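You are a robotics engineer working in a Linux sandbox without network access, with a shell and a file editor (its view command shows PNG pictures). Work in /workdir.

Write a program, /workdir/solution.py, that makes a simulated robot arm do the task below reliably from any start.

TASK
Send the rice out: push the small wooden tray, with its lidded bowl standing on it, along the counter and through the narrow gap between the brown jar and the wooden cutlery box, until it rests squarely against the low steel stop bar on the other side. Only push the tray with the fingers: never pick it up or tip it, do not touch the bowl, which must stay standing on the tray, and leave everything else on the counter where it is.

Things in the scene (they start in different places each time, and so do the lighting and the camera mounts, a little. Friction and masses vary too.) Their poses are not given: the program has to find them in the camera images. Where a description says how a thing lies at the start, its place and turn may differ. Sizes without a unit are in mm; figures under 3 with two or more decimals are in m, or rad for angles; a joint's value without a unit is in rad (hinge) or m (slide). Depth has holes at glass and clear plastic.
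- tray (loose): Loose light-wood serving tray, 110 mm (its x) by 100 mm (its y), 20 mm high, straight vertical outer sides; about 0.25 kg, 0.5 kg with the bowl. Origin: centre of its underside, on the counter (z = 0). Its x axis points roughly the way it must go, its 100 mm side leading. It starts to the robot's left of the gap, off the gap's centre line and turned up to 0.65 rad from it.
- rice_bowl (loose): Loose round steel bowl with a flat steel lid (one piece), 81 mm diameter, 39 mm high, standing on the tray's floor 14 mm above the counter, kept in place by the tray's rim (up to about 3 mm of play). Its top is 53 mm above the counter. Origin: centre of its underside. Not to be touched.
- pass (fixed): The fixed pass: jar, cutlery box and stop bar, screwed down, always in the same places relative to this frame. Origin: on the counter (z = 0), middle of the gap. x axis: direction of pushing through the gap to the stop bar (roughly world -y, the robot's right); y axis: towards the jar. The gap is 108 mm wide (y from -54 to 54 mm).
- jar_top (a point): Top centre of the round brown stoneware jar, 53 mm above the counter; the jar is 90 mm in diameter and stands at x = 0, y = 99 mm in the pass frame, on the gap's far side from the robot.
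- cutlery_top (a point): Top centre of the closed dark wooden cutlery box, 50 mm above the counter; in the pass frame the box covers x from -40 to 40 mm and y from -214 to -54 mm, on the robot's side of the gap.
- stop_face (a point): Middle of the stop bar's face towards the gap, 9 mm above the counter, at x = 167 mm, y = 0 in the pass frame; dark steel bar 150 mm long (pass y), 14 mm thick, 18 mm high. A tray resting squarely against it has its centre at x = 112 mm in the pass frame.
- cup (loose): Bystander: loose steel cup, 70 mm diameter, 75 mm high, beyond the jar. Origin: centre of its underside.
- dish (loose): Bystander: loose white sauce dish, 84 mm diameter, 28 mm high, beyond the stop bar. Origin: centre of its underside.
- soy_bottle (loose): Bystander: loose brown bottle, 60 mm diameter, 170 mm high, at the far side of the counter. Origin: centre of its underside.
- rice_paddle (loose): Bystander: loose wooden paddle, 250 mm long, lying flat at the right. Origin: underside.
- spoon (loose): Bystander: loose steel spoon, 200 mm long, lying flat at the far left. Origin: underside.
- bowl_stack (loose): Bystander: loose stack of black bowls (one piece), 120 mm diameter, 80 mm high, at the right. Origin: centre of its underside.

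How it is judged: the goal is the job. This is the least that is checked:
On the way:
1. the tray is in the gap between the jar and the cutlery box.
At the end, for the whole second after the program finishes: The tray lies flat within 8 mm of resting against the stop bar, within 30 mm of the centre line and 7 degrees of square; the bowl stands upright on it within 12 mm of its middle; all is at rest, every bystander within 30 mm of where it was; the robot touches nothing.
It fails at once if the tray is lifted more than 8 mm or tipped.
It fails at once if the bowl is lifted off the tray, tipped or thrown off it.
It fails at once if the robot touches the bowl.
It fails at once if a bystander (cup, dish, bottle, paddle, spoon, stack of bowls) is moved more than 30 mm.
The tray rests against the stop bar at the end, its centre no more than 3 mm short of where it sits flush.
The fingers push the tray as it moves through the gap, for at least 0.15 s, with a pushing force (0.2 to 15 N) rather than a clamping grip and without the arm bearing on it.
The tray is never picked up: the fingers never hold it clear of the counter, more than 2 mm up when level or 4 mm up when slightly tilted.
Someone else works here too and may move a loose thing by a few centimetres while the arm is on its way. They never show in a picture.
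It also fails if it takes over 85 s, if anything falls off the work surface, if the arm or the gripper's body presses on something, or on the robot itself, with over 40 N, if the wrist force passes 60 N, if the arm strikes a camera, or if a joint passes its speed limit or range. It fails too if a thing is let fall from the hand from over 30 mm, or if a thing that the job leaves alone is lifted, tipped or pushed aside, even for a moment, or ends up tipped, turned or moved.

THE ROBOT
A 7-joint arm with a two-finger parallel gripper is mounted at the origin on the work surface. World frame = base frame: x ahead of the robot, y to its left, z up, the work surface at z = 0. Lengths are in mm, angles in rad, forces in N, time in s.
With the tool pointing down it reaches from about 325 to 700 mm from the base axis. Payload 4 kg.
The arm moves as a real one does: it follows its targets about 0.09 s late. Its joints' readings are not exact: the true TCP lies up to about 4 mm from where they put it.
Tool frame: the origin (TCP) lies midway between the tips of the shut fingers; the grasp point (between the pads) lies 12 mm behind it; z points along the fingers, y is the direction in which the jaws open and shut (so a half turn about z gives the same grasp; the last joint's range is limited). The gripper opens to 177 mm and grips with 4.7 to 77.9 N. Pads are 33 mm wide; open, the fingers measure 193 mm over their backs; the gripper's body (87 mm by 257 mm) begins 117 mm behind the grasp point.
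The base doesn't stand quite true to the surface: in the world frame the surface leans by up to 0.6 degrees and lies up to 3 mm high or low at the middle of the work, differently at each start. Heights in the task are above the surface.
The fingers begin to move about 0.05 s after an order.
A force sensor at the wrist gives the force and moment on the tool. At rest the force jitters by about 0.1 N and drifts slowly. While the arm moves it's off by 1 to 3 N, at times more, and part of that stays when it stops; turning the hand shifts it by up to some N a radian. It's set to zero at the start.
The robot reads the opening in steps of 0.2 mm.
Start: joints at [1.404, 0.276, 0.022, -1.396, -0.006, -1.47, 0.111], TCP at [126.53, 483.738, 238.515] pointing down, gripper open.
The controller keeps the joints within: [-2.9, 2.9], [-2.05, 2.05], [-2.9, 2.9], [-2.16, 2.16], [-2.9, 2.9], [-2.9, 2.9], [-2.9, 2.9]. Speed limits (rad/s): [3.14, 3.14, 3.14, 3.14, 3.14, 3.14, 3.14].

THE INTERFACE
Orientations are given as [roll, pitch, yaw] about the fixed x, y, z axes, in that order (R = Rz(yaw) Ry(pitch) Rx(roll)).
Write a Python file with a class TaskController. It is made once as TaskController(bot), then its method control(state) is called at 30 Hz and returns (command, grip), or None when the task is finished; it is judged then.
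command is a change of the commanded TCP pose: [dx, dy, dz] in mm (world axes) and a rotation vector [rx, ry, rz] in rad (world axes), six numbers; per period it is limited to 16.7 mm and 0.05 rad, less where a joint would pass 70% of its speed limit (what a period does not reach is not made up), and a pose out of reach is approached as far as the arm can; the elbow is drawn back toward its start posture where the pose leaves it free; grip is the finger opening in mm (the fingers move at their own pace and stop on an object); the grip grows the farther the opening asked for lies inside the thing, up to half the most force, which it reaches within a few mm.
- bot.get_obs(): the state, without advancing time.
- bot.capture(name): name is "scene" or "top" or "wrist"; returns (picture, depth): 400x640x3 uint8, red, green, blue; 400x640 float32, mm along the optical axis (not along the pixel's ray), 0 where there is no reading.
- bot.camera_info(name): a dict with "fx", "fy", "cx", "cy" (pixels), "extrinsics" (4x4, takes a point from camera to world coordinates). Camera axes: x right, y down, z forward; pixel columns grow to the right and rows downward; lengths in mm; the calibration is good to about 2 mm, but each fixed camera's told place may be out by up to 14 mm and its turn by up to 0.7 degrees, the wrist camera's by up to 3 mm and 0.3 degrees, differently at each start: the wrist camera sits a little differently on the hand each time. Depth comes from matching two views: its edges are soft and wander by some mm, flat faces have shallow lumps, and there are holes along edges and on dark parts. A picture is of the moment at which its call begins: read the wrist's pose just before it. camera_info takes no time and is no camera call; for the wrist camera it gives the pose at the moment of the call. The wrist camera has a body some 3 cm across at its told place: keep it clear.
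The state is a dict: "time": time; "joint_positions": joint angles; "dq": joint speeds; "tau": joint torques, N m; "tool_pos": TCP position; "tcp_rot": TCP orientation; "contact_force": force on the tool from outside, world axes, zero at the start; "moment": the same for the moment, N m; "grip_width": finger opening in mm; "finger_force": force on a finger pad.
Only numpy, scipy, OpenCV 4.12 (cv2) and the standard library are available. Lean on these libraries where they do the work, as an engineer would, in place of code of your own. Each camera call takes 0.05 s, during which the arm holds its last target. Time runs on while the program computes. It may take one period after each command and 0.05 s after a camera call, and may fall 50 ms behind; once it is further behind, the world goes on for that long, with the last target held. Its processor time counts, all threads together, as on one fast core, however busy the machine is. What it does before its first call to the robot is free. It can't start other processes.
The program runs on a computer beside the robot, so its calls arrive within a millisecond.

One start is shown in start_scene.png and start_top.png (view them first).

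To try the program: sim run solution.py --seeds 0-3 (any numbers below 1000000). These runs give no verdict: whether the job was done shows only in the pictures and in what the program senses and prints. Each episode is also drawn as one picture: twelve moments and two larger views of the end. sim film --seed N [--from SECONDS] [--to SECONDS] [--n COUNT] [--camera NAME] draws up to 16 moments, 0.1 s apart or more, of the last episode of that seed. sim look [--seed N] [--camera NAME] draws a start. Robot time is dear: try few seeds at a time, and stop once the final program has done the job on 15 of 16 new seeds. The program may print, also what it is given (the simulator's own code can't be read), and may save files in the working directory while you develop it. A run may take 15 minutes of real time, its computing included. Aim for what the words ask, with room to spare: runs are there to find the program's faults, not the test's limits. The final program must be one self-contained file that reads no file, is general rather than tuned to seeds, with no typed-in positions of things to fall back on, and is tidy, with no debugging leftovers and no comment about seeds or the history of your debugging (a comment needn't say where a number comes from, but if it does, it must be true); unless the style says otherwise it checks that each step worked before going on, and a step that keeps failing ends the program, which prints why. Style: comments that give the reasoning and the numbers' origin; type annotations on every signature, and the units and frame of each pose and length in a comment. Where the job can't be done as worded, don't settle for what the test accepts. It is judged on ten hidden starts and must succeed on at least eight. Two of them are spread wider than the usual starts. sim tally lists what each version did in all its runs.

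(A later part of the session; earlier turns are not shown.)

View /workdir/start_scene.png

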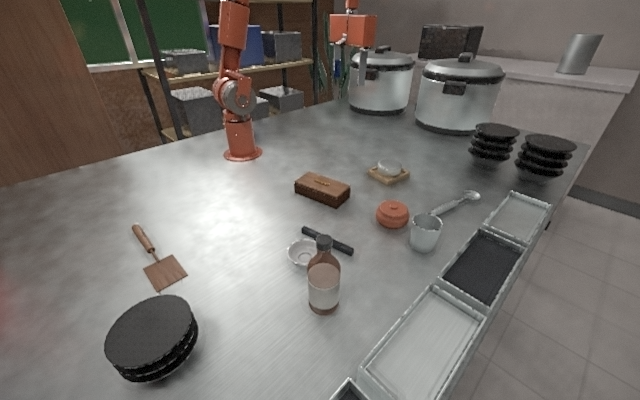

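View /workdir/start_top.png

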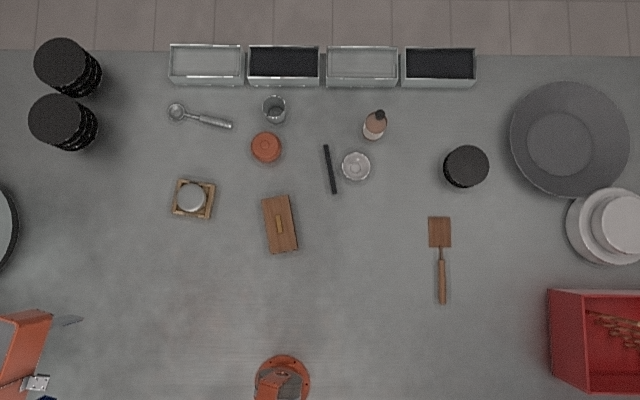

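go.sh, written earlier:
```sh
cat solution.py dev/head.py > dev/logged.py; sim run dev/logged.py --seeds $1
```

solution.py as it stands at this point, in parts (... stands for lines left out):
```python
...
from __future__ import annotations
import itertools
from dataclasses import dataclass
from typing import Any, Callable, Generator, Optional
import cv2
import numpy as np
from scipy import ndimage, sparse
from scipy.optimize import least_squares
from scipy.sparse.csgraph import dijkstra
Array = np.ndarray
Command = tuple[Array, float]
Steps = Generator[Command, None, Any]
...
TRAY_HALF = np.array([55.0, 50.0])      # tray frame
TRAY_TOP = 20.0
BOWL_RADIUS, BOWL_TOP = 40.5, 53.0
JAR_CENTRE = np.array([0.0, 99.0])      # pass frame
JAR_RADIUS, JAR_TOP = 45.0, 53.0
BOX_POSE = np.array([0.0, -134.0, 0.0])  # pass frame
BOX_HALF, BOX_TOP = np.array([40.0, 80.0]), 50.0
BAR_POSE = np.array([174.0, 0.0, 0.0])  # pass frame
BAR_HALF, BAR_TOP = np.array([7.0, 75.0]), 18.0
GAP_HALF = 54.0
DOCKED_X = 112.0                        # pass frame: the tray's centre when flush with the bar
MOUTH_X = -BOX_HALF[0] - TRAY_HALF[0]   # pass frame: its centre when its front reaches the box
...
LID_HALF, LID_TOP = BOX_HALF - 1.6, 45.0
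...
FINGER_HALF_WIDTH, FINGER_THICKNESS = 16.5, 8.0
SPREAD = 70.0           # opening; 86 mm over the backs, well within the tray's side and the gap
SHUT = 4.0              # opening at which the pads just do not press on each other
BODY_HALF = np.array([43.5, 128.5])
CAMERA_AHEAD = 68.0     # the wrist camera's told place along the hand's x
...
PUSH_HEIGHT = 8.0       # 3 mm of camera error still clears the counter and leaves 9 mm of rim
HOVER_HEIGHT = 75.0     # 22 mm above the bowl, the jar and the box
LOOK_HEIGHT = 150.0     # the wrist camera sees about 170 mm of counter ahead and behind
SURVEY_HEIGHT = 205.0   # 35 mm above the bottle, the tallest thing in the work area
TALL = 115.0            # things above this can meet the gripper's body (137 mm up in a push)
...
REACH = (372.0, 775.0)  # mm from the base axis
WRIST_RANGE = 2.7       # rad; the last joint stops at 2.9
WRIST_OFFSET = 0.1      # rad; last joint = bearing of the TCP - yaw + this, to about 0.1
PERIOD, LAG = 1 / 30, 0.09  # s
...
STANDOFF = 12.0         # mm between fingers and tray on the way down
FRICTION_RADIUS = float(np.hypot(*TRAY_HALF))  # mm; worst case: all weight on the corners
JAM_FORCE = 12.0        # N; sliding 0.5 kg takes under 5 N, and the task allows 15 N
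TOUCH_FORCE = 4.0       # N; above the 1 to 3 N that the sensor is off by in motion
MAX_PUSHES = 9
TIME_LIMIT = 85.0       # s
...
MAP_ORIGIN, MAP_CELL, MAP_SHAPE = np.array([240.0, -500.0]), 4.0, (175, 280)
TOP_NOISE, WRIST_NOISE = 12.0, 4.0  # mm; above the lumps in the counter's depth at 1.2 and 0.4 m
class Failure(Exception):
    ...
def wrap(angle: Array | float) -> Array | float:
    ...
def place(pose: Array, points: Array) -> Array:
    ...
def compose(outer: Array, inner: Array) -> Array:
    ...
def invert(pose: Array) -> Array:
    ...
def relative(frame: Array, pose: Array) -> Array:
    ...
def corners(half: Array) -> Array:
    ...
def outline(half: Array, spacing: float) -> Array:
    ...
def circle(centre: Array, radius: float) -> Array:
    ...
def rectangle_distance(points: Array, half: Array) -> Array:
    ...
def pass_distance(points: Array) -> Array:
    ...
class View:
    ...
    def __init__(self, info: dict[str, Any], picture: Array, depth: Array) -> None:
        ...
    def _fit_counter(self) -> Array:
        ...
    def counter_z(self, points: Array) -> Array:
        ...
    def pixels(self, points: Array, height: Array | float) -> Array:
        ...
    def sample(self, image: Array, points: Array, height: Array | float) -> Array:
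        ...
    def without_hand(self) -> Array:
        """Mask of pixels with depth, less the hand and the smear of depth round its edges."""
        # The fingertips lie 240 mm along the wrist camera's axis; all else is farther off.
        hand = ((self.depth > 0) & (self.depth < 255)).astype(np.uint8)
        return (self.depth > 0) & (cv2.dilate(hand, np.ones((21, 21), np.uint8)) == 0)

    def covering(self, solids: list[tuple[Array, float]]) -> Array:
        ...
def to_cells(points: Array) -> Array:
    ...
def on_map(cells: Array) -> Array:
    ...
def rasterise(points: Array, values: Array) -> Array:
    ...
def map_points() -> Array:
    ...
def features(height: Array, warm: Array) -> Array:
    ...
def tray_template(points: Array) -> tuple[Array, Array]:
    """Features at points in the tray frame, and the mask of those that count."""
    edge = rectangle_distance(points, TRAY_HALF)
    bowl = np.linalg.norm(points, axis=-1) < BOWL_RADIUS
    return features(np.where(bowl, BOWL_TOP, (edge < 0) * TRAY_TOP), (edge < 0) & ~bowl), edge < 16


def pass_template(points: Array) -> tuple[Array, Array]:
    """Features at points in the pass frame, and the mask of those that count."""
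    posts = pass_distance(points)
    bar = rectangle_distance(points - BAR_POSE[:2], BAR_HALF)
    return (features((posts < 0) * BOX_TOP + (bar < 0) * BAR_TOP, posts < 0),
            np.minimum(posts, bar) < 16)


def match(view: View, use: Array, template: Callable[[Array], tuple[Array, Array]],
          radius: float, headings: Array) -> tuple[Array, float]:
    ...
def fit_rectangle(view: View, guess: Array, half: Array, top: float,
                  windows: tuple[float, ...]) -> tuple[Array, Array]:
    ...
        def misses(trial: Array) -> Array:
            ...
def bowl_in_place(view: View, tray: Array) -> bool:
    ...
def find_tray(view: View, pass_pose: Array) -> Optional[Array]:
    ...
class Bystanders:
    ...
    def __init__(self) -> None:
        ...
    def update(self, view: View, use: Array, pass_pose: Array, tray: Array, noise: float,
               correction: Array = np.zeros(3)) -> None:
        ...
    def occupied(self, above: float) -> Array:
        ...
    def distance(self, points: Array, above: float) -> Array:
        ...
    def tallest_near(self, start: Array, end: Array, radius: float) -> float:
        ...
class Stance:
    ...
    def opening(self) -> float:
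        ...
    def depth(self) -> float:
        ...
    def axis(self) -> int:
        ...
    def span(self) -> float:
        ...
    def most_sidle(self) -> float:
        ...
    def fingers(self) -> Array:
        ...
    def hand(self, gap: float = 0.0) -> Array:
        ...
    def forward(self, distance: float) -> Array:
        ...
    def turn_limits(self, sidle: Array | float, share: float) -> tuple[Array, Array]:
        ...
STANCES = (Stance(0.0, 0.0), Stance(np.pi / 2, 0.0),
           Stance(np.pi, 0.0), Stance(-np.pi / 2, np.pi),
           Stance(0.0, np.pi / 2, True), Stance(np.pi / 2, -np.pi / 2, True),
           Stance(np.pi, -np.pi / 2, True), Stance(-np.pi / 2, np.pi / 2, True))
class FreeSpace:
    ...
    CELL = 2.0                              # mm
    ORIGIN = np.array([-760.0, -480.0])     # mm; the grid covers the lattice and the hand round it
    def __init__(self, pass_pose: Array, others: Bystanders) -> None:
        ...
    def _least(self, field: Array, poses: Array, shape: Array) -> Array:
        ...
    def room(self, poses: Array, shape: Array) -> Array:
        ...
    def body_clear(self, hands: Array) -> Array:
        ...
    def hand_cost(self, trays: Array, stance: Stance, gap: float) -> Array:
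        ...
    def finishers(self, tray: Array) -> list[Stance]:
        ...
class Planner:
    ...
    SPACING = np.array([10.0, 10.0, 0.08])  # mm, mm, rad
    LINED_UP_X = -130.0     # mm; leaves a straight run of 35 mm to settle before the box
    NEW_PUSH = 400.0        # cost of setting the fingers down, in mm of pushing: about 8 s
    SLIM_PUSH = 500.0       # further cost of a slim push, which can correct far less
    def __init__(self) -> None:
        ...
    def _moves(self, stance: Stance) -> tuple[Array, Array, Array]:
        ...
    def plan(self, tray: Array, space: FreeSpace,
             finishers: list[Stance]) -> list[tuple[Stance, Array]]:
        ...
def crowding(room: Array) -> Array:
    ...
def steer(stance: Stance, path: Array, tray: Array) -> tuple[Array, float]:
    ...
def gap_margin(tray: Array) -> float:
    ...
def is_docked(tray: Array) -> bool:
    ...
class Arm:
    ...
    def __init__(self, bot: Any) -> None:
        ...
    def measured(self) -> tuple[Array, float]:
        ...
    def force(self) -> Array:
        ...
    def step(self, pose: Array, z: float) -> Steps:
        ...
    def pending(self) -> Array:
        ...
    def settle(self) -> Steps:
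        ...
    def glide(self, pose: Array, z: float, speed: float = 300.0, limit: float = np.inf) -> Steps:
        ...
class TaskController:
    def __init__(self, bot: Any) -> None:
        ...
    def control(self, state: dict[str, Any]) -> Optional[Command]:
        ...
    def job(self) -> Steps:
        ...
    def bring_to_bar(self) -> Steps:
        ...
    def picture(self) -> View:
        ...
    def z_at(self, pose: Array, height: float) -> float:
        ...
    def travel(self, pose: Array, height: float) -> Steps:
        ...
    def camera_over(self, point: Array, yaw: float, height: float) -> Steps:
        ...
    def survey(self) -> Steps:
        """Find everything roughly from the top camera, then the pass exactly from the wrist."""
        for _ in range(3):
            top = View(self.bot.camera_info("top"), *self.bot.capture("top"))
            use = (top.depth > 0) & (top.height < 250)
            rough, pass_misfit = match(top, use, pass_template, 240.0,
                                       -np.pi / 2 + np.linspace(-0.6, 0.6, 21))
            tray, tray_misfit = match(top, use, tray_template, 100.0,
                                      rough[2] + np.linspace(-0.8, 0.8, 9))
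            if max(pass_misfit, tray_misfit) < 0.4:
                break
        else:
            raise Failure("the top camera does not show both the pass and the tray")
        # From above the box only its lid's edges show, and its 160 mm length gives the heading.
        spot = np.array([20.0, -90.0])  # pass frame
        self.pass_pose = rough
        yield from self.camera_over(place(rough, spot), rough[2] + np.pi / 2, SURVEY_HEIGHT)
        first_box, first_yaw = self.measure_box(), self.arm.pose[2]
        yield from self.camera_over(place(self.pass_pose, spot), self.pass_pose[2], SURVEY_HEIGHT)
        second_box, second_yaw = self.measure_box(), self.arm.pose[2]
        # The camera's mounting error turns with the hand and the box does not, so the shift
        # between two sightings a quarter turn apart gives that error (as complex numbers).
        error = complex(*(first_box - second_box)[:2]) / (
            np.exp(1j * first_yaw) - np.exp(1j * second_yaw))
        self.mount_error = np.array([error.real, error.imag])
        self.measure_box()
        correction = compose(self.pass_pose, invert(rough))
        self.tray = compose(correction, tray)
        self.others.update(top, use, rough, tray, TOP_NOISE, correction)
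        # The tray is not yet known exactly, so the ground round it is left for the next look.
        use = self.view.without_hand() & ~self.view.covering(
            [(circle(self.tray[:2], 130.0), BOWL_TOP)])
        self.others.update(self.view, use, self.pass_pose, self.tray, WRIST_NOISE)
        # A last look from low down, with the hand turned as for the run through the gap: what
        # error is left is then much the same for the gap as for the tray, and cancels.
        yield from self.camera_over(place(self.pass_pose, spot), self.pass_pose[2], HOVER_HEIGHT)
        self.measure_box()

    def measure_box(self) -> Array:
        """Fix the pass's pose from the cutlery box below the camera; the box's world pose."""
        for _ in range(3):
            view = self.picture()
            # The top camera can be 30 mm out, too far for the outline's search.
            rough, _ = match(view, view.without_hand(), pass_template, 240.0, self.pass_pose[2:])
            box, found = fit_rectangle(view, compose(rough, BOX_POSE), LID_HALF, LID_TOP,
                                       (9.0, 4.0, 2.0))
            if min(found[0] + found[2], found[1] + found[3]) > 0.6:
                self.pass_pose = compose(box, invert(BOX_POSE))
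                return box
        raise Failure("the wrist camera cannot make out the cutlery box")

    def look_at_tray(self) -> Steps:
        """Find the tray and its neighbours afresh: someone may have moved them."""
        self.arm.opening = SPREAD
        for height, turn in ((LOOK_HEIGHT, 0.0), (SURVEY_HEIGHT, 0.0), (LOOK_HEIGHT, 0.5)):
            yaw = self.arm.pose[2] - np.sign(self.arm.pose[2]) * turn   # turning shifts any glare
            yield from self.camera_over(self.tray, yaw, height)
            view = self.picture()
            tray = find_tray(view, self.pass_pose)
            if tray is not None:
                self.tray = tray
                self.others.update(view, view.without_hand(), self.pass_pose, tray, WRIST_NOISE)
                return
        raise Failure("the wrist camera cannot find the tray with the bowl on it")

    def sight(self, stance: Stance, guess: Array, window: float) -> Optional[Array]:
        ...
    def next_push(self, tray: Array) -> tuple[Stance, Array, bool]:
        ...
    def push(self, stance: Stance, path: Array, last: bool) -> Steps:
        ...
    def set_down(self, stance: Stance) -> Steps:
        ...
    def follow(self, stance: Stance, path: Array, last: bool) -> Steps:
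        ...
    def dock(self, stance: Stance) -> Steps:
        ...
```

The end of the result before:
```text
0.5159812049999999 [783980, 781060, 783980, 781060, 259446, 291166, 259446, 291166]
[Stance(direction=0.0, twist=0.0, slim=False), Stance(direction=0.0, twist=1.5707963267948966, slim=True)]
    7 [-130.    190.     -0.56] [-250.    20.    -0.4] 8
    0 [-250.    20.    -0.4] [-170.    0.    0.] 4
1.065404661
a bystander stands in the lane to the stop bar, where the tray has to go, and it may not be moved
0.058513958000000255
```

```bash
cd /workdir; cat > dev/mc.py <<'E'
import sys,time;sys.path.insert(0,'.')
from solution import *
from multiprocessing import Pool
np.set_printoptions(precision=2,suppress=True,linewidth=150)
cv2.setNumThreads(1)
pl=Planner()
def one(seed):
    g=np.random.default_rng(seed);U=g.uniform
    while True:
        r=np.array([U(490,630),U(-170,60),-np.pi/2+U(-.3,.3)]);t=np.array([U(395,700),U(80,340),r[2]+U(-.7,.7)])
        sp=np.array([U(730,820),U(180,330),U(-.4,.4)+np.pi/2]);cup=np.array([U(680,820),U(-150,70)])
        M=map_points();o=Bystanders()
        o.heights[rectangle_distance(place(invert(sp),M),np.array([100,15]))<0]=12
        o.heights[np.linalg.norm(M-cup,axis=-1)<38]=75;o.heights[M[...,0]>875]=55
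        S=FreeSpace(r,o);tr=relative(r,t)
        if S.room(tr[None],outline(TRAY_HALF,10))[0]>12 and tr[0]<-105 and pass_distance(place(invert(r),cup))>45:break
    c=TaskController.__new__(TaskController);c.planner=pl;c.pass_pose=r;c.others=o
    T=10;seq=[];t0=tr.copy();mn=99
    try:
        for n in range(9):
            st,path,last=c.next_push(tr);seq.append(STANCES.index(st));T+=9
            tr=tr+g.normal(0,1,3)*[.7,.7,.003]
            for k in range(2000):
                m,left=steer(st,path,tr)
                if left<.3+6*last:break
                if last and MOUTH_X-6<tr[0]<MOUTH_X and gap_margin(tr)<1:last=False;seq.append('miss');break
                tr=compose(tr,m*1.5);T+=1.5/40
                if tr[0]<-125 and k>8:mn=min(mn,S.room(tr[None],outline(TRAY_HALF,10))[0],S.room(compose(tr,st.hand())[None],st.fingers())[0]-4)
            if last:return seed,'ok',T,seq,mn,t0,t
            tr=tr+g.normal(0,1,3)*[1.5,1.5,.008]
        return seed,'loop',T,seq,mn,t0,t
    except Failure as e:return seed,str(e)[:20],T,seq,mn,t0,t
R=Pool(4).map(one,range(300))
import collections
print(collections.Counter(r[1] for r in R),collections.Counter(len(r[3]) for r in R),collections.Counter(x for r in R for x in r[3]))
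for r in R:
    if r[1]!='ok' or r[2]>60 or r[4]<4 or 'miss' in r[3]:print(*r)
E
time python3 dev/mc.py
```

```text
Counter({'ok': 284, 'a bystander stands i': 11, 'no chain of pushes b': 5}) Counter({2: 196, 1: 68, 3: 18, 0: 16, 4: 2}) Counter({0: 295, 1: 99, 3: 74, 2: 48, 6: 2, 4: 2, 7: 1, 5: 1})
60 no chain of pushes b 10 [] 99 [-494.29   32.36    0.07] [697.1  304.46  -1.77]
80 no chain of pushes b 10 [] 99 [-378.17 -125.33   -0.39] [576.39 232.29  -2.24]
93 a bystander stands i 10 [] 99 [-294.96 -107.58   -0.62] [527.61 252.42  -2.22]
100 no chain of pushes b 10 [] 99 [-337.89 -243.44    0.14] [408.1  333.15  -1.56]
106 a bystander stands i 10 [] 99 [-458.52 -198.9    -0.51] [536.6  330.75  -2.3 ]
112 a bystander stands i 10 [] 99 [-141.83  116.91   -0.44] [695.27 212.44  -1.83]
146 a bystander stands i 10 [] 99 [-392.91 -121.36   -0.48] [498.52 315.15  -2.09]
153 a bystander stands i 10 [] 99 [-226.32  -17.48    0.63] [656.26 179.36  -1.17]
168 a bystander stands i 10 [] 99 [-225.3  -194.09   -0.65] [461.03 100.47  -2.43]
170 a bystander stands i 10 [] 99 [-233.99 -104.24   -0.1 ] [533.01  90.96  -1.76]
178 a bystander stands i 10 [] 99 [-306.55  -62.33    0.13] [626.95 152.01  -1.74]
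191 a bystander stands i 10 [] 99 [-267.43   89.97   -0.33] [609.95 251.01  -1.62]
222 no chain of pushes b 10 [] 99 [-302.67  158.1    -0.59] [659.27 312.84  -2.03]
268 no chain of pushes b 10 [] 99 [-338.13 -104.07   -0.51] [558.75 202.1   -2.32]
270 a bystander stands i 10 [] 99 [-376.05  -90.14    0.62] [583.72 255.76  -1.15]
280 a bystander stands i 10 [] 99 [-296.54   48.53   -0.1 ] [629.86 297.95  -1.51]

real	1m56.524s
user	6m42.121s
sys	0m39.935s
```

```bash
cd /workdir; sh dev/go.sh 8,4,12,15
```

```text
seed 8: ran (9.03 s, 0.52 s of it while the program computed)
  peaks (forces smoothed over 0.04 s; joint_speed as a share of its limit): {'wrist_N': 1.74, 'joint_speed': 0.47}
  printed:
       match 0.24   match 0.22   match 0.41 4.2 pass [513.89 -50.74] -1.3628 [1.   1.   0.71 1.  ] [0. 0.]
       match 0.23 6.4 pass [514.06 -49.82] -1.3663 [1. 1. 1. 1.] [0. 0.]
       match 0.23 6.4 pass [514.73 -50.4 ] -1.3653 [1. 1. 1. 1.] [-0.85 -0.51]
       match 0.63   match 0.64   match 0.64Stopped: the wrist camera cannot make out the cutlery box.
    tag 91571
seed 4: ran (37.0 s, 2.47 s of it while the program computed)
  peaks (forces smoothed over 0.04 s; joint_speed as a share of its limit): {'wrist_N': 5.7, 'joint_speed': 0.43}
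  printed:
       match 0.25   match 0.21   match 0.42 4.1 pass [582.66 -87.74] -1.7404 [1.   1.   0.79 1.  ] [0. 0.]
       match 0.21 6.4 pass [582.06 -87.15] -1.7407 [1. 1. 1. 1.] [0. 0.]
       match 0.22 6.4 pass [582.71 -87.06] -1.7402 [1. 1. 1. 1.] [ 0.09 -0.61]
       match 0.66   match 0.66 7.6 pass [583.34 -86.76] -1.7399 [1.   1.   0.88 1.  ] [ 0.09 -0.61]
       match 0.179.4 look [-244.11 -106.48   -0.33] moved [ 0.68 -0.15  0.07] [1. 1. 1. 1.] [0.21 0.17 0.25 0.21]
       PUSH 1 [-240.   -110.     -0.32] -> [-200.      0.     -0.08] False
       12.1 sight [-0.52  0.31  0.  ] [1. 1. 1. 1.]
       13.0 sight [-0.38 -0.07 -0.  ] [1. 1. 1. 1.]
    17.5 followed F med 1.4 max 3.6 blind 0 / 12 inhand min [-0.89 -0.14 -0.  ] max [-0.09  0.36  0.  ] end [-201.69   -5.05   -0.11]
       match 0.1719.1 look [-199.08   -0.54   -0.08] moved [2.11 4.76 0.03] [1. 1. 1. 1.] [0.17 0.21 0.25 0.12]
       PUSH 0 [-200.      0.     -0.08] -> [-170.    0.    0.] True
       22.3 sight [-0.74 -0.28  0.  ] [1. 1. 1. 1.]
       23.1 sight [-0.14  0.08  0.  ] [1. 1. 1. 1.]
    32.7 followed F med 1.3 max 3.8 blind 0 / 33 inhand min [-0.76  0.05 -0.01] max [-0.19  0.42  0.01] end [104.17  -0.36   0.  ]
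       gap y -0.1 0.1 th 0.005
    33.8 dock 31 [1.2 1.3 1.3 1.1 1.3 1.2 1.4 1.9 2.5 2.8 3.3 3.8 4.3 4.7]
       match 0.2135.4 look [112.65  -0.91  -0.  ] moved [ 8.48 -0.58 -0.  ] [0. 1. 1. 1.] [0. 0. 0. 1.]
    Done: the tray rests against the stop bar.
    tag 61308
seed 12: ran (39.08 s, 2.86 s of it while the program computed)
  peaks (forces smoothed over 0.04 s; joint_speed as a share of its limit): {'wrist_N': 6.39, 'joint_speed': 0.42}
  printed:
       match 0.25   match 0.23   match 0.40 3.5 pass [557.01  37.73] -1.6928 [1. 1. 1. 1.] [0. 0.]
       match 0.22 5.8 pass [556.27  37.6 ] -1.6930 [1. 1. 1. 1.] [0. 0.]
       match 0.22 5.8 pass [556.6   38.01] -1.6927 [1. 1. 1. 1.] [ 0.45 -0.26]
       match 0.64   match 0.65 7.0 pass [556.81  38.81] -1.6912 [1.   1.   0.88 1.  ] [ 0.45 -0.26]
       match 0.188.7 look [-205.31 -158.1     0.41] moved [1.59 3.16 0.01] [1. 1. 1. 1.] [0.04 0.12 0.04 0.17]
       PUSH 1 [-210.  -160.     0.4] -> [-220.    0.    0.] False
       12.5 sight [-0.16  0.15  0.  ] [1. 1. 1. 1.]
       13.4 sight [-0.44  0.25  0.  ] [1. 1. 1. 1.]
    18.9 followed F med 1.1 max 2.6 blind 0 / 17 inhand min [ 0.16 -0.18 -0.  ] max [0.28 1.36 0.  ] end [-220.06   -1.33    0.  ]
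       match 0.1520.7 look [-218.96    0.11    0.  ] moved [ 1.11  1.43 -0.  ] [1. 1. 1. 1.] [0.33 0.12 0.   0.21]
       PUSH 0 [-220.    0.    0.] -> [-170.    0.    0.] True
       23.9 sight [-0.92 -0.42 -0.  ] [1. 1. 1. 1.]
       24.8 sight [-0.36  0.02  0.  ] [1. 1. 1. 1.]
    34.7 followed F med 0.9 max 2.1 blind 0 / 35 inhand min [-0.73 -0.11 -0.  ] max [0.14 0.69 0.  ] end [105.     0.12  -0.  ]
       gap y -0.3 0.2 th 0.004
    35.8 dock 30 [0.7 0.6 1.  0.9 1.5 1.5 1.8 2.3 2.5 2.8 3.1 3.8 4.3 4.8]
       match 0.2037.5 look [112.57  -0.36  -0.  ] moved [ 7.56 -0.47  0.  ] [0. 1. 1. 1.] [0. 0. 0. 1.]
    Done: the tray rests against the stop bar.
    tag 62744
seed 15: ran (8.86 s, 0.57 s of it while the program computed)
  peaks (forces smoothed over 0.04 s; joint_speed as a share of its limit): {'wrist_N': 1.3, 'joint_speed': 0.42}
  printed:
       match 0.25   match 0.21   match 0.39 3.9 pass [556.84 -37.74] -1.7640 [1. 1. 1. 1.] [0. 0.]
       match 0.21 6.2 pass [559.68 -39.33] -1.7661 [1. 1. 1. 1.] [0. 0.]
       match 0.21 6.2 pass [557.54 -39.91] -1.7630 [1. 1. 1. 1.] [-1.16  1.91]
       match 0.63   match 0.65   match 0.65Stopped: the wrist camera cannot make out the cutlery box.
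    tag 65048
seed 4 drawn, picture: /workdir/pics/film_28_4.png
seed 8 drawn, picture: /workdir/pics/film_28_8.png
seed 12 drawn, picture: /workdir/pics/film_28_12.png
seed 15 drawn, picture: /workdir/pics/film_28_15.png
4 run
```

```bash
cd /workdir; python3 - <<'E'
s=open('solution.py').read()
def rep(a,b,n=1):
    global s
    assert s.count(a)==n,(s.count(a),a)
    s=s.replace(a,b)
rep('''def pass_template(''','''def box_template(points: Array) -> tuple[Array, Array]:
    """Features at points in the box's frame, and the mask of those that count."""
    edge = rectangle_distance(points, BOX_HALF)
    return features((edge < 0) * LID_TOP, edge < 0), edge < 16


def pass_template(''')
rep("""            view = self.picture()
            # The top camera can be 30 mm out, too far for the outline's search.
            rough, _ = match(view, view.without_hand(), pass_template, 240.0, self.pass_pose[2:])
            box, found = fit_rectangle(view, compose(rough, BOX_POSE), LID_HALF, LID_TOP,
                                       (9.0, 4.0, 2.0))
""","""            box, found = fit_rectangle(self.picture(), compose(self.pass_pose, BOX_POSE),
                                       LID_HALF, LID_TOP, (9.0, 4.0, 2.0))
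""")
rep("""        self.pass_pose = rough
        yield from self.camera_over(place(rough, spot), rough[2] + np.pi / 2, SURVEY_HEIGHT)
""","""        yield from self.camera_over(place(rough, spot), rough[2] + np.pi / 2, SURVEY_HEIGHT)
        # The top camera can be 30 mm out, too far for the search for the outline.
        view = self.picture()
        box, _ = match(view, view.without_hand(), box_template, 110.0,
                       rough[2] + np.linspace(-0.06, 0.06, 5))
        self.pass_pose = compose(box, invert(BOX_POSE))
""")
rep("# The fingertips lie 240 mm along the wrist camera's axis; all else is farther off.","# The fingertips lie 240 mm along the wrist camera's axis; from LOOK_HEIGHT up, all\n        # else but the bottle's top is farther off.")
open('solution.py','w').write(s)
E
sh dev/go.sh 8,15,7
```

```text
seed 8: ran (39.28 s, 3.12 s of it while the program computed)
  peaks (forces smoothed over 0.04 s; joint_speed as a share of its limit): {'wrist_N': 7.32, 'joint_speed': 0.47}
  printed:
       match 0.24   match 0.22   match 0.24 4.3 pass [513.86 -51.07] -1.3656 [1.   1.   0.71 1.  ] [0. 0.]
     6.5 pass [514.05 -49.65] -1.3653 [1. 1. 1. 1.] [0. 0.]
     6.5 pass [514.69 -50.35] -1.3652 [1. 1. 1. 1.] [-0.9  -0.44]
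     7.6 pass [515.61 -49.08] -1.3612 [1.   1.   0.88 1.  ] [-0.9  -0.44]
       match 0.179.7 look [-128.31  187.51   -0.57] moved [-0.26  6.26  0.03] [1. 1. 1. 1.] [0.21 0.17 0.17 0.17]
       PUSH 7 [-130.    190.     -0.56] -> [-250.    20.    -0.4] False
       11.9 sight [-1.78 -0.15 -0.  ] [1.   0.62 0.96 0.71]
       12.8 sight [-0.55  0.16  0.  ] [1.   0.54 0.   0.62]
    19.3 followed F med 1.7 max 3.3 blind 0 / 21 inhand min [-0.66 -0.52 -0.  ] max [1.09 0.34 0.01] end [-249.44   22.37   -0.41]
       match 0.1621.1 look [-248.91   19.98   -0.4 ] moved [ 1.42 -1.99  0.  ] [1. 1. 1. 1.] [0.21 0.21 0.21 0.21]
       PUSH 0 [-250.    20.    -0.4] -> [-170.    0.    0.] True
       23.3 sight [-0.43  0.21  0.  ] [1. 1. 1. 1.]
       24.2 sight [-0.26  0.07  0.  ] [1. 1. 1. 1.]
    35.0 followed F med 2.0 max 4.6 blind 0 / 38 inhand min [-0.59 -0.58 -0.  ] max [0.08 0.2  0.  ] end [104.64   0.33  -0.  ]
       gap y -0.7 0.6 th 0.004
    36.0 dock 30 [2.  2.1 2.2 2.1 2.3 2.3 2.4 2.3 2.3 3.3 3.7 4.4 5.  5.7]
       match 0.2137.7 look [112.12  -1.2   -0.  ] moved [ 7.48 -1.52 -0.  ] [0. 1. 1. 1.] [0.   0.   0.   0.96]
    Done: the tray rests against the stop bar.
    tag 91571
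seed 15: ran (34.48 s, 2.78 s of it while the program computed)
  peaks (forces smoothed over 0.04 s; joint_speed as a share of its limit): {'wrist_N': 5.68, 'joint_speed': 0.43}
  printed:
       match 0.25   match 0.21   match 0.20 4.0 pass [556.23 -38.1 ] -1.7652 [1. 1. 1. 1.] [0. 0.]
     6.3 pass [559.71 -39.44] -1.7648 [1. 1. 1. 1.] [0. 0.]
     6.3 pass [557.25 -40.36] -1.7644 [1. 1. 1. 1.] [-1.47  2.18]
     7.4 pass [557.38 -40.39] -1.7636 [1.   1.   0.88 1.  ] [-1.47  2.18]
       match 0.188.9 look [-140.21   37.42   -0.  ] moved [-3.55  1.33  0.  ] [1. 1. 1. 1.] [0.29 0.   0.   0.04]
       PUSH 3 [-140.   40.    0.] -> [-140.    0.    0.] False
       12.2 sight [-0.01  1.21  0.  ] [0.   0.88 0.   0.  ]
       13.0 sight [-0.   -0.19 -0.01] [0.   0.75 0.   0.  ]
    15.9 followed F med 0.7 max 2.4 blind 0 / 6 inhand min [-1.19 -0.28 -0.  ] max [0.99 0.1  0.  ] end [-140.23    1.91    0.  ]
       match 0.1817.9 look [-140.34   -0.29   -0.  ] moved [-0.12 -2.2  -0.01] [1. 1. 1. 1.] [0.21 0.21 0.17 0.17]
       PUSH 0 [-140.    0.    0.] -> [-140.    0.    0.] True
       21.1 sight [-0.05 -0.39 -0.  ] [1. 1. 1. 1.]
       21.9 sight [-0.41 -0.1   0.  ] [1. 1. 1. 1.]
    30.2 followed F med 0.6 max 2.7 blind 0 / 27 inhand min [-1.33  0.08 -0.  ] max [-1.02  0.74  0.  ] end [101.64   0.02   0.  ]
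       gap y -0.3 0.2 th 0.004
    31.2 dock 32 [0.6 0.7 0.5 0.5 0.5 0.5 0.4 1.5 1.7 2.4 2.8 3.4 4.  4.5]
       match 0.2032.9 look [111.93  -0.4   -0.  ] moved [10.29 -0.43 -0.  ] [0. 1. 1. 1.] [0. 0. 0. 1.]
    Done: the tray rests against the stop bar.
    tag 65048
seed 7: ran (32.71 s, 2.04 s of it while the program computed)
  peaks (forces smoothed over 0.04 s; joint_speed as a share of its limit): {'wrist_N': 6.29, 'joint_speed': 0.43}
  printed:
       match 0.27   match 0.24   match 0.21 4.3 pass [586.09 -88.04] -1.6633 [1.   1.   0.83 1.  ] [0. 0.]
     6.6 pass [586.98 -87.04] -1.6637 [1. 1. 1. 1.] [0. 0.]
     6.6 pass [587.09 -87.93] -1.6632 [1. 1. 1. 1.] [-0.97 -0.19]
     7.7 pass [588.09 -87.47] -1.6618 [1.   1.   0.88 1.  ] [-0.97 -0.19]
       match 0.1910.3 look [-400.77 -124.11    0.52] moved [10.53 13.87 -0.07] [1. 1. 1. 1.] [0.25 0.21 0.21 0.21]
       PUSH 0 [-400.   -120.      0.56] -> [-170.    0.    0.] True
       12.6 sight [-0.07  0.47  0.  ] [1. 1. 1. 1.]
       13.4 sight [-0.23  0.22  0.  ] [1. 1. 1. 1.]
    28.4 followed F med 1.6 max 3.2 blind 0 / 54 inhand min [-0.92 -0.6  -0.01] max [-0.29  0.31  0.  ] end [102.83   0.3    0.01]
       gap y -0.6 0.8 th 0.006
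    29.4 dock 32 [2.1 2.1 2.1 2.3 2.4 2.4 3.3 3.3 3.8 3.8 4.1 4.8 5.  5.7]
       match 0.2131.1 look [112.32  -1.16  -0.  ] moved [ 9.48 -1.51 -0.01] [0. 1. 1. 1.] [0. 0. 0. 1.]
    Done: the tray rests against the stop bar.
    tag 40364
seed 7 drawn, picture: /workdir/pics/film_31_7.png
seed 8 drawn, picture: /workdir/pics/film_31_8.png
seed 15 drawn, picture: /workdir/pics/film_31_15.png
3 run
```

```bash
cd /workdir; sim film --seed 8 --from 11.5 --to 36 --n 12 --camera wrist; cat > dev/t6.py <<'E'
import sys,time,pickle;sys.path.insert(0,'.')
from solution import *
np.set_printoptions(precision=2,suppress=True,linewidth=150)
def view(L,n):
    i,p,d=L['views'][n];return View(i,cv2.imdecode(p,1),cv2.imdecode(d,-1).astype('f4')/2)
if __name__=='__main__':
  for tag,st in(('91571',7),('65048',3),('40364',0),('62744',1)):
    L=pickle.load(open(f'dev/l_{tag}.pkl','rb'))
    for n,g,h,t,w,r in [f for f in L['fits'] if f[4]==(7.0,2.0)][:2]:
        v=view(L,n);bad=[];N=0
        for rad in (0,10,15,20,30,45):
          for a in np.arange(0,6.28,.3927):
            for dth in (0,.15):
              gs=compose(r[0],np.array([rad*np.cos(a),rad*np.sin(a),dth]));N+=1
              p,f=fit_rectangle(v,gs,TRAY_HALF,TRAY_TOP,w)
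              ok=f[STANCES[st].axis::2].sum()>.2 and bowl_in_place(v,p) and not np.any(abs(relative(gs,p))>[5,5,.05])
              if ok and np.linalg.norm((p-r[0])[:2])>3:bad.append(relative(r[0],p)[:2].round().astype(int).tolist())
              if rad==0 and dth==0:assert ok
        print(tag,st,len(bad),N,bad)
E
python3 dev/t6.py
```

```text
picture: /workdir/pics/part_0_8.png
91571 7 0 192 []
91571 7 0 192 []
65048 3 6 192 [[10, 1], [9, 1], [-9, 1], [-10, 0], [-9, 0], [9, 1]]
65048 3 14 192 [[10, 0], [9, 0], [-9, 0], [-10, 0], [-10, 0], [9, 0], [15, 0], [-15, 0], [20, 0], [-20, 0], [30, -1], [-30, 0], [45, 0], [-45, 1]]
40364 0 0 192 []
40364 0 0 192 []
62744 1 0 192 []
62744 1 0 192 []
```

View /workdir/pics/part_0_8.png

```bash
cd /workdir; cat > dev/t7.py <<'E'
from t6 import *
ims=[]
for tag in('91571','65048','40364','62744'):
    L=pickle.load(open(f'dev/l_{tag}.pkl','rb'));rows=[r for r in L['rows'] if r[2] is not None]
    r=min(rows,key=lambda r:abs(r[2][0]+15));v=view(L,r[1]);ims.append(cv2.resize(v.colour.astype('u1')[0:260,190:440,::-1],None,fx=2,fy=2,interpolation=cv2.INTER_CUBIC))
    # independent check of the pass from the jar's widest outline and the box, in depth, at this moment
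    q=place(invert(L['pass']),v.points);h=v.height
    m=(h>15)&(h<35)&(np.linalg.norm(q-JAR_CENTRE,axis=-1)<52)&(q[...,1]>52.5)
    top=(h>41)&(h<56)&(np.linalg.norm(q-JAR_CENTRE,axis=-1)<50);knob=top&(h>50)
    lid=(h>40)&(h<48)&(abs(q[...,0])<30)&(q[...,1]<-48)&(q[...,1]>-100)
    print(tag,'tray',r[2][:3],'jar top centre',q[knob].mean(0),'lid edge y',np.percentile(q[lid][:,1],99))
cv2.imwrite('dev/a.png',np.hstack(ims))
E
python3 dev/t7.py
```

View /workdir/dev/a.png

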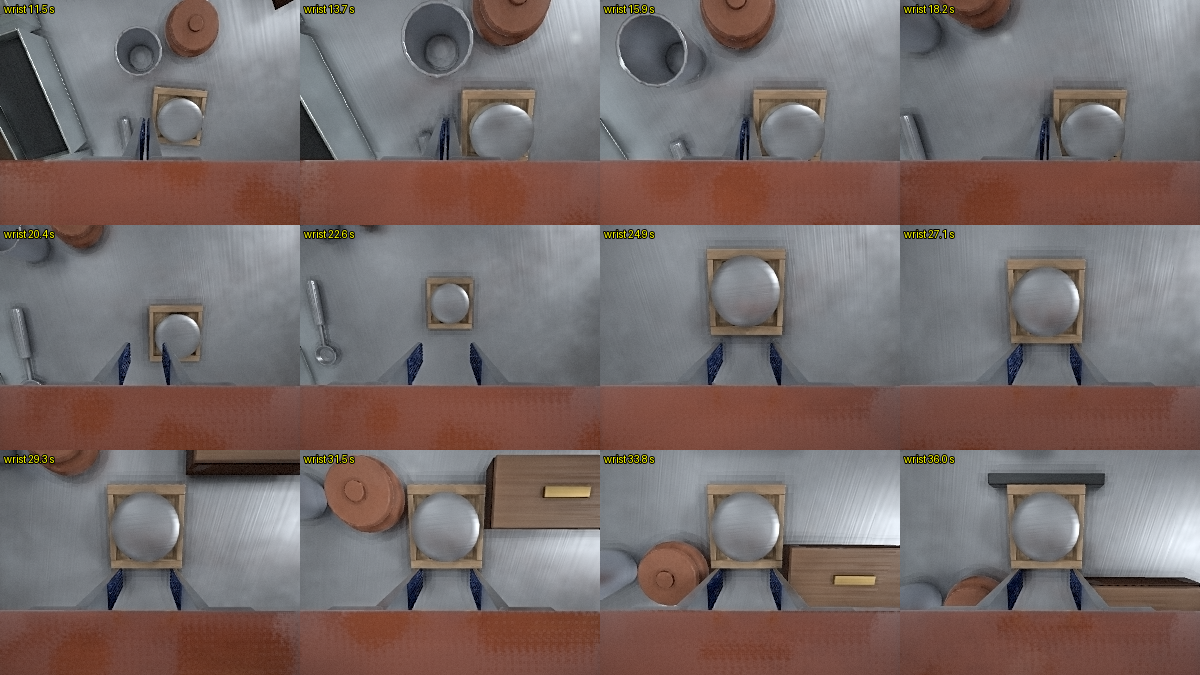

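```text
91571 tray [-20.16  -0.33  -0.  ] jar top centre [ 0.02 98.59] lid edge y -54.58123366072064
65048 tray [-17.62  -0.04   0.  ] jar top centre [-0.6  97.74] lid edge y -54.79502634174943
40364 tray [-15.23  -0.1    0.  ] jar top centre [ 0.04 98.74] lid edge y -54.634888372749934
62744 tray [-11.05  -0.33  -0.  ] jar top centre [-0.87 96.94] lid edge y -55.200997242202945
```

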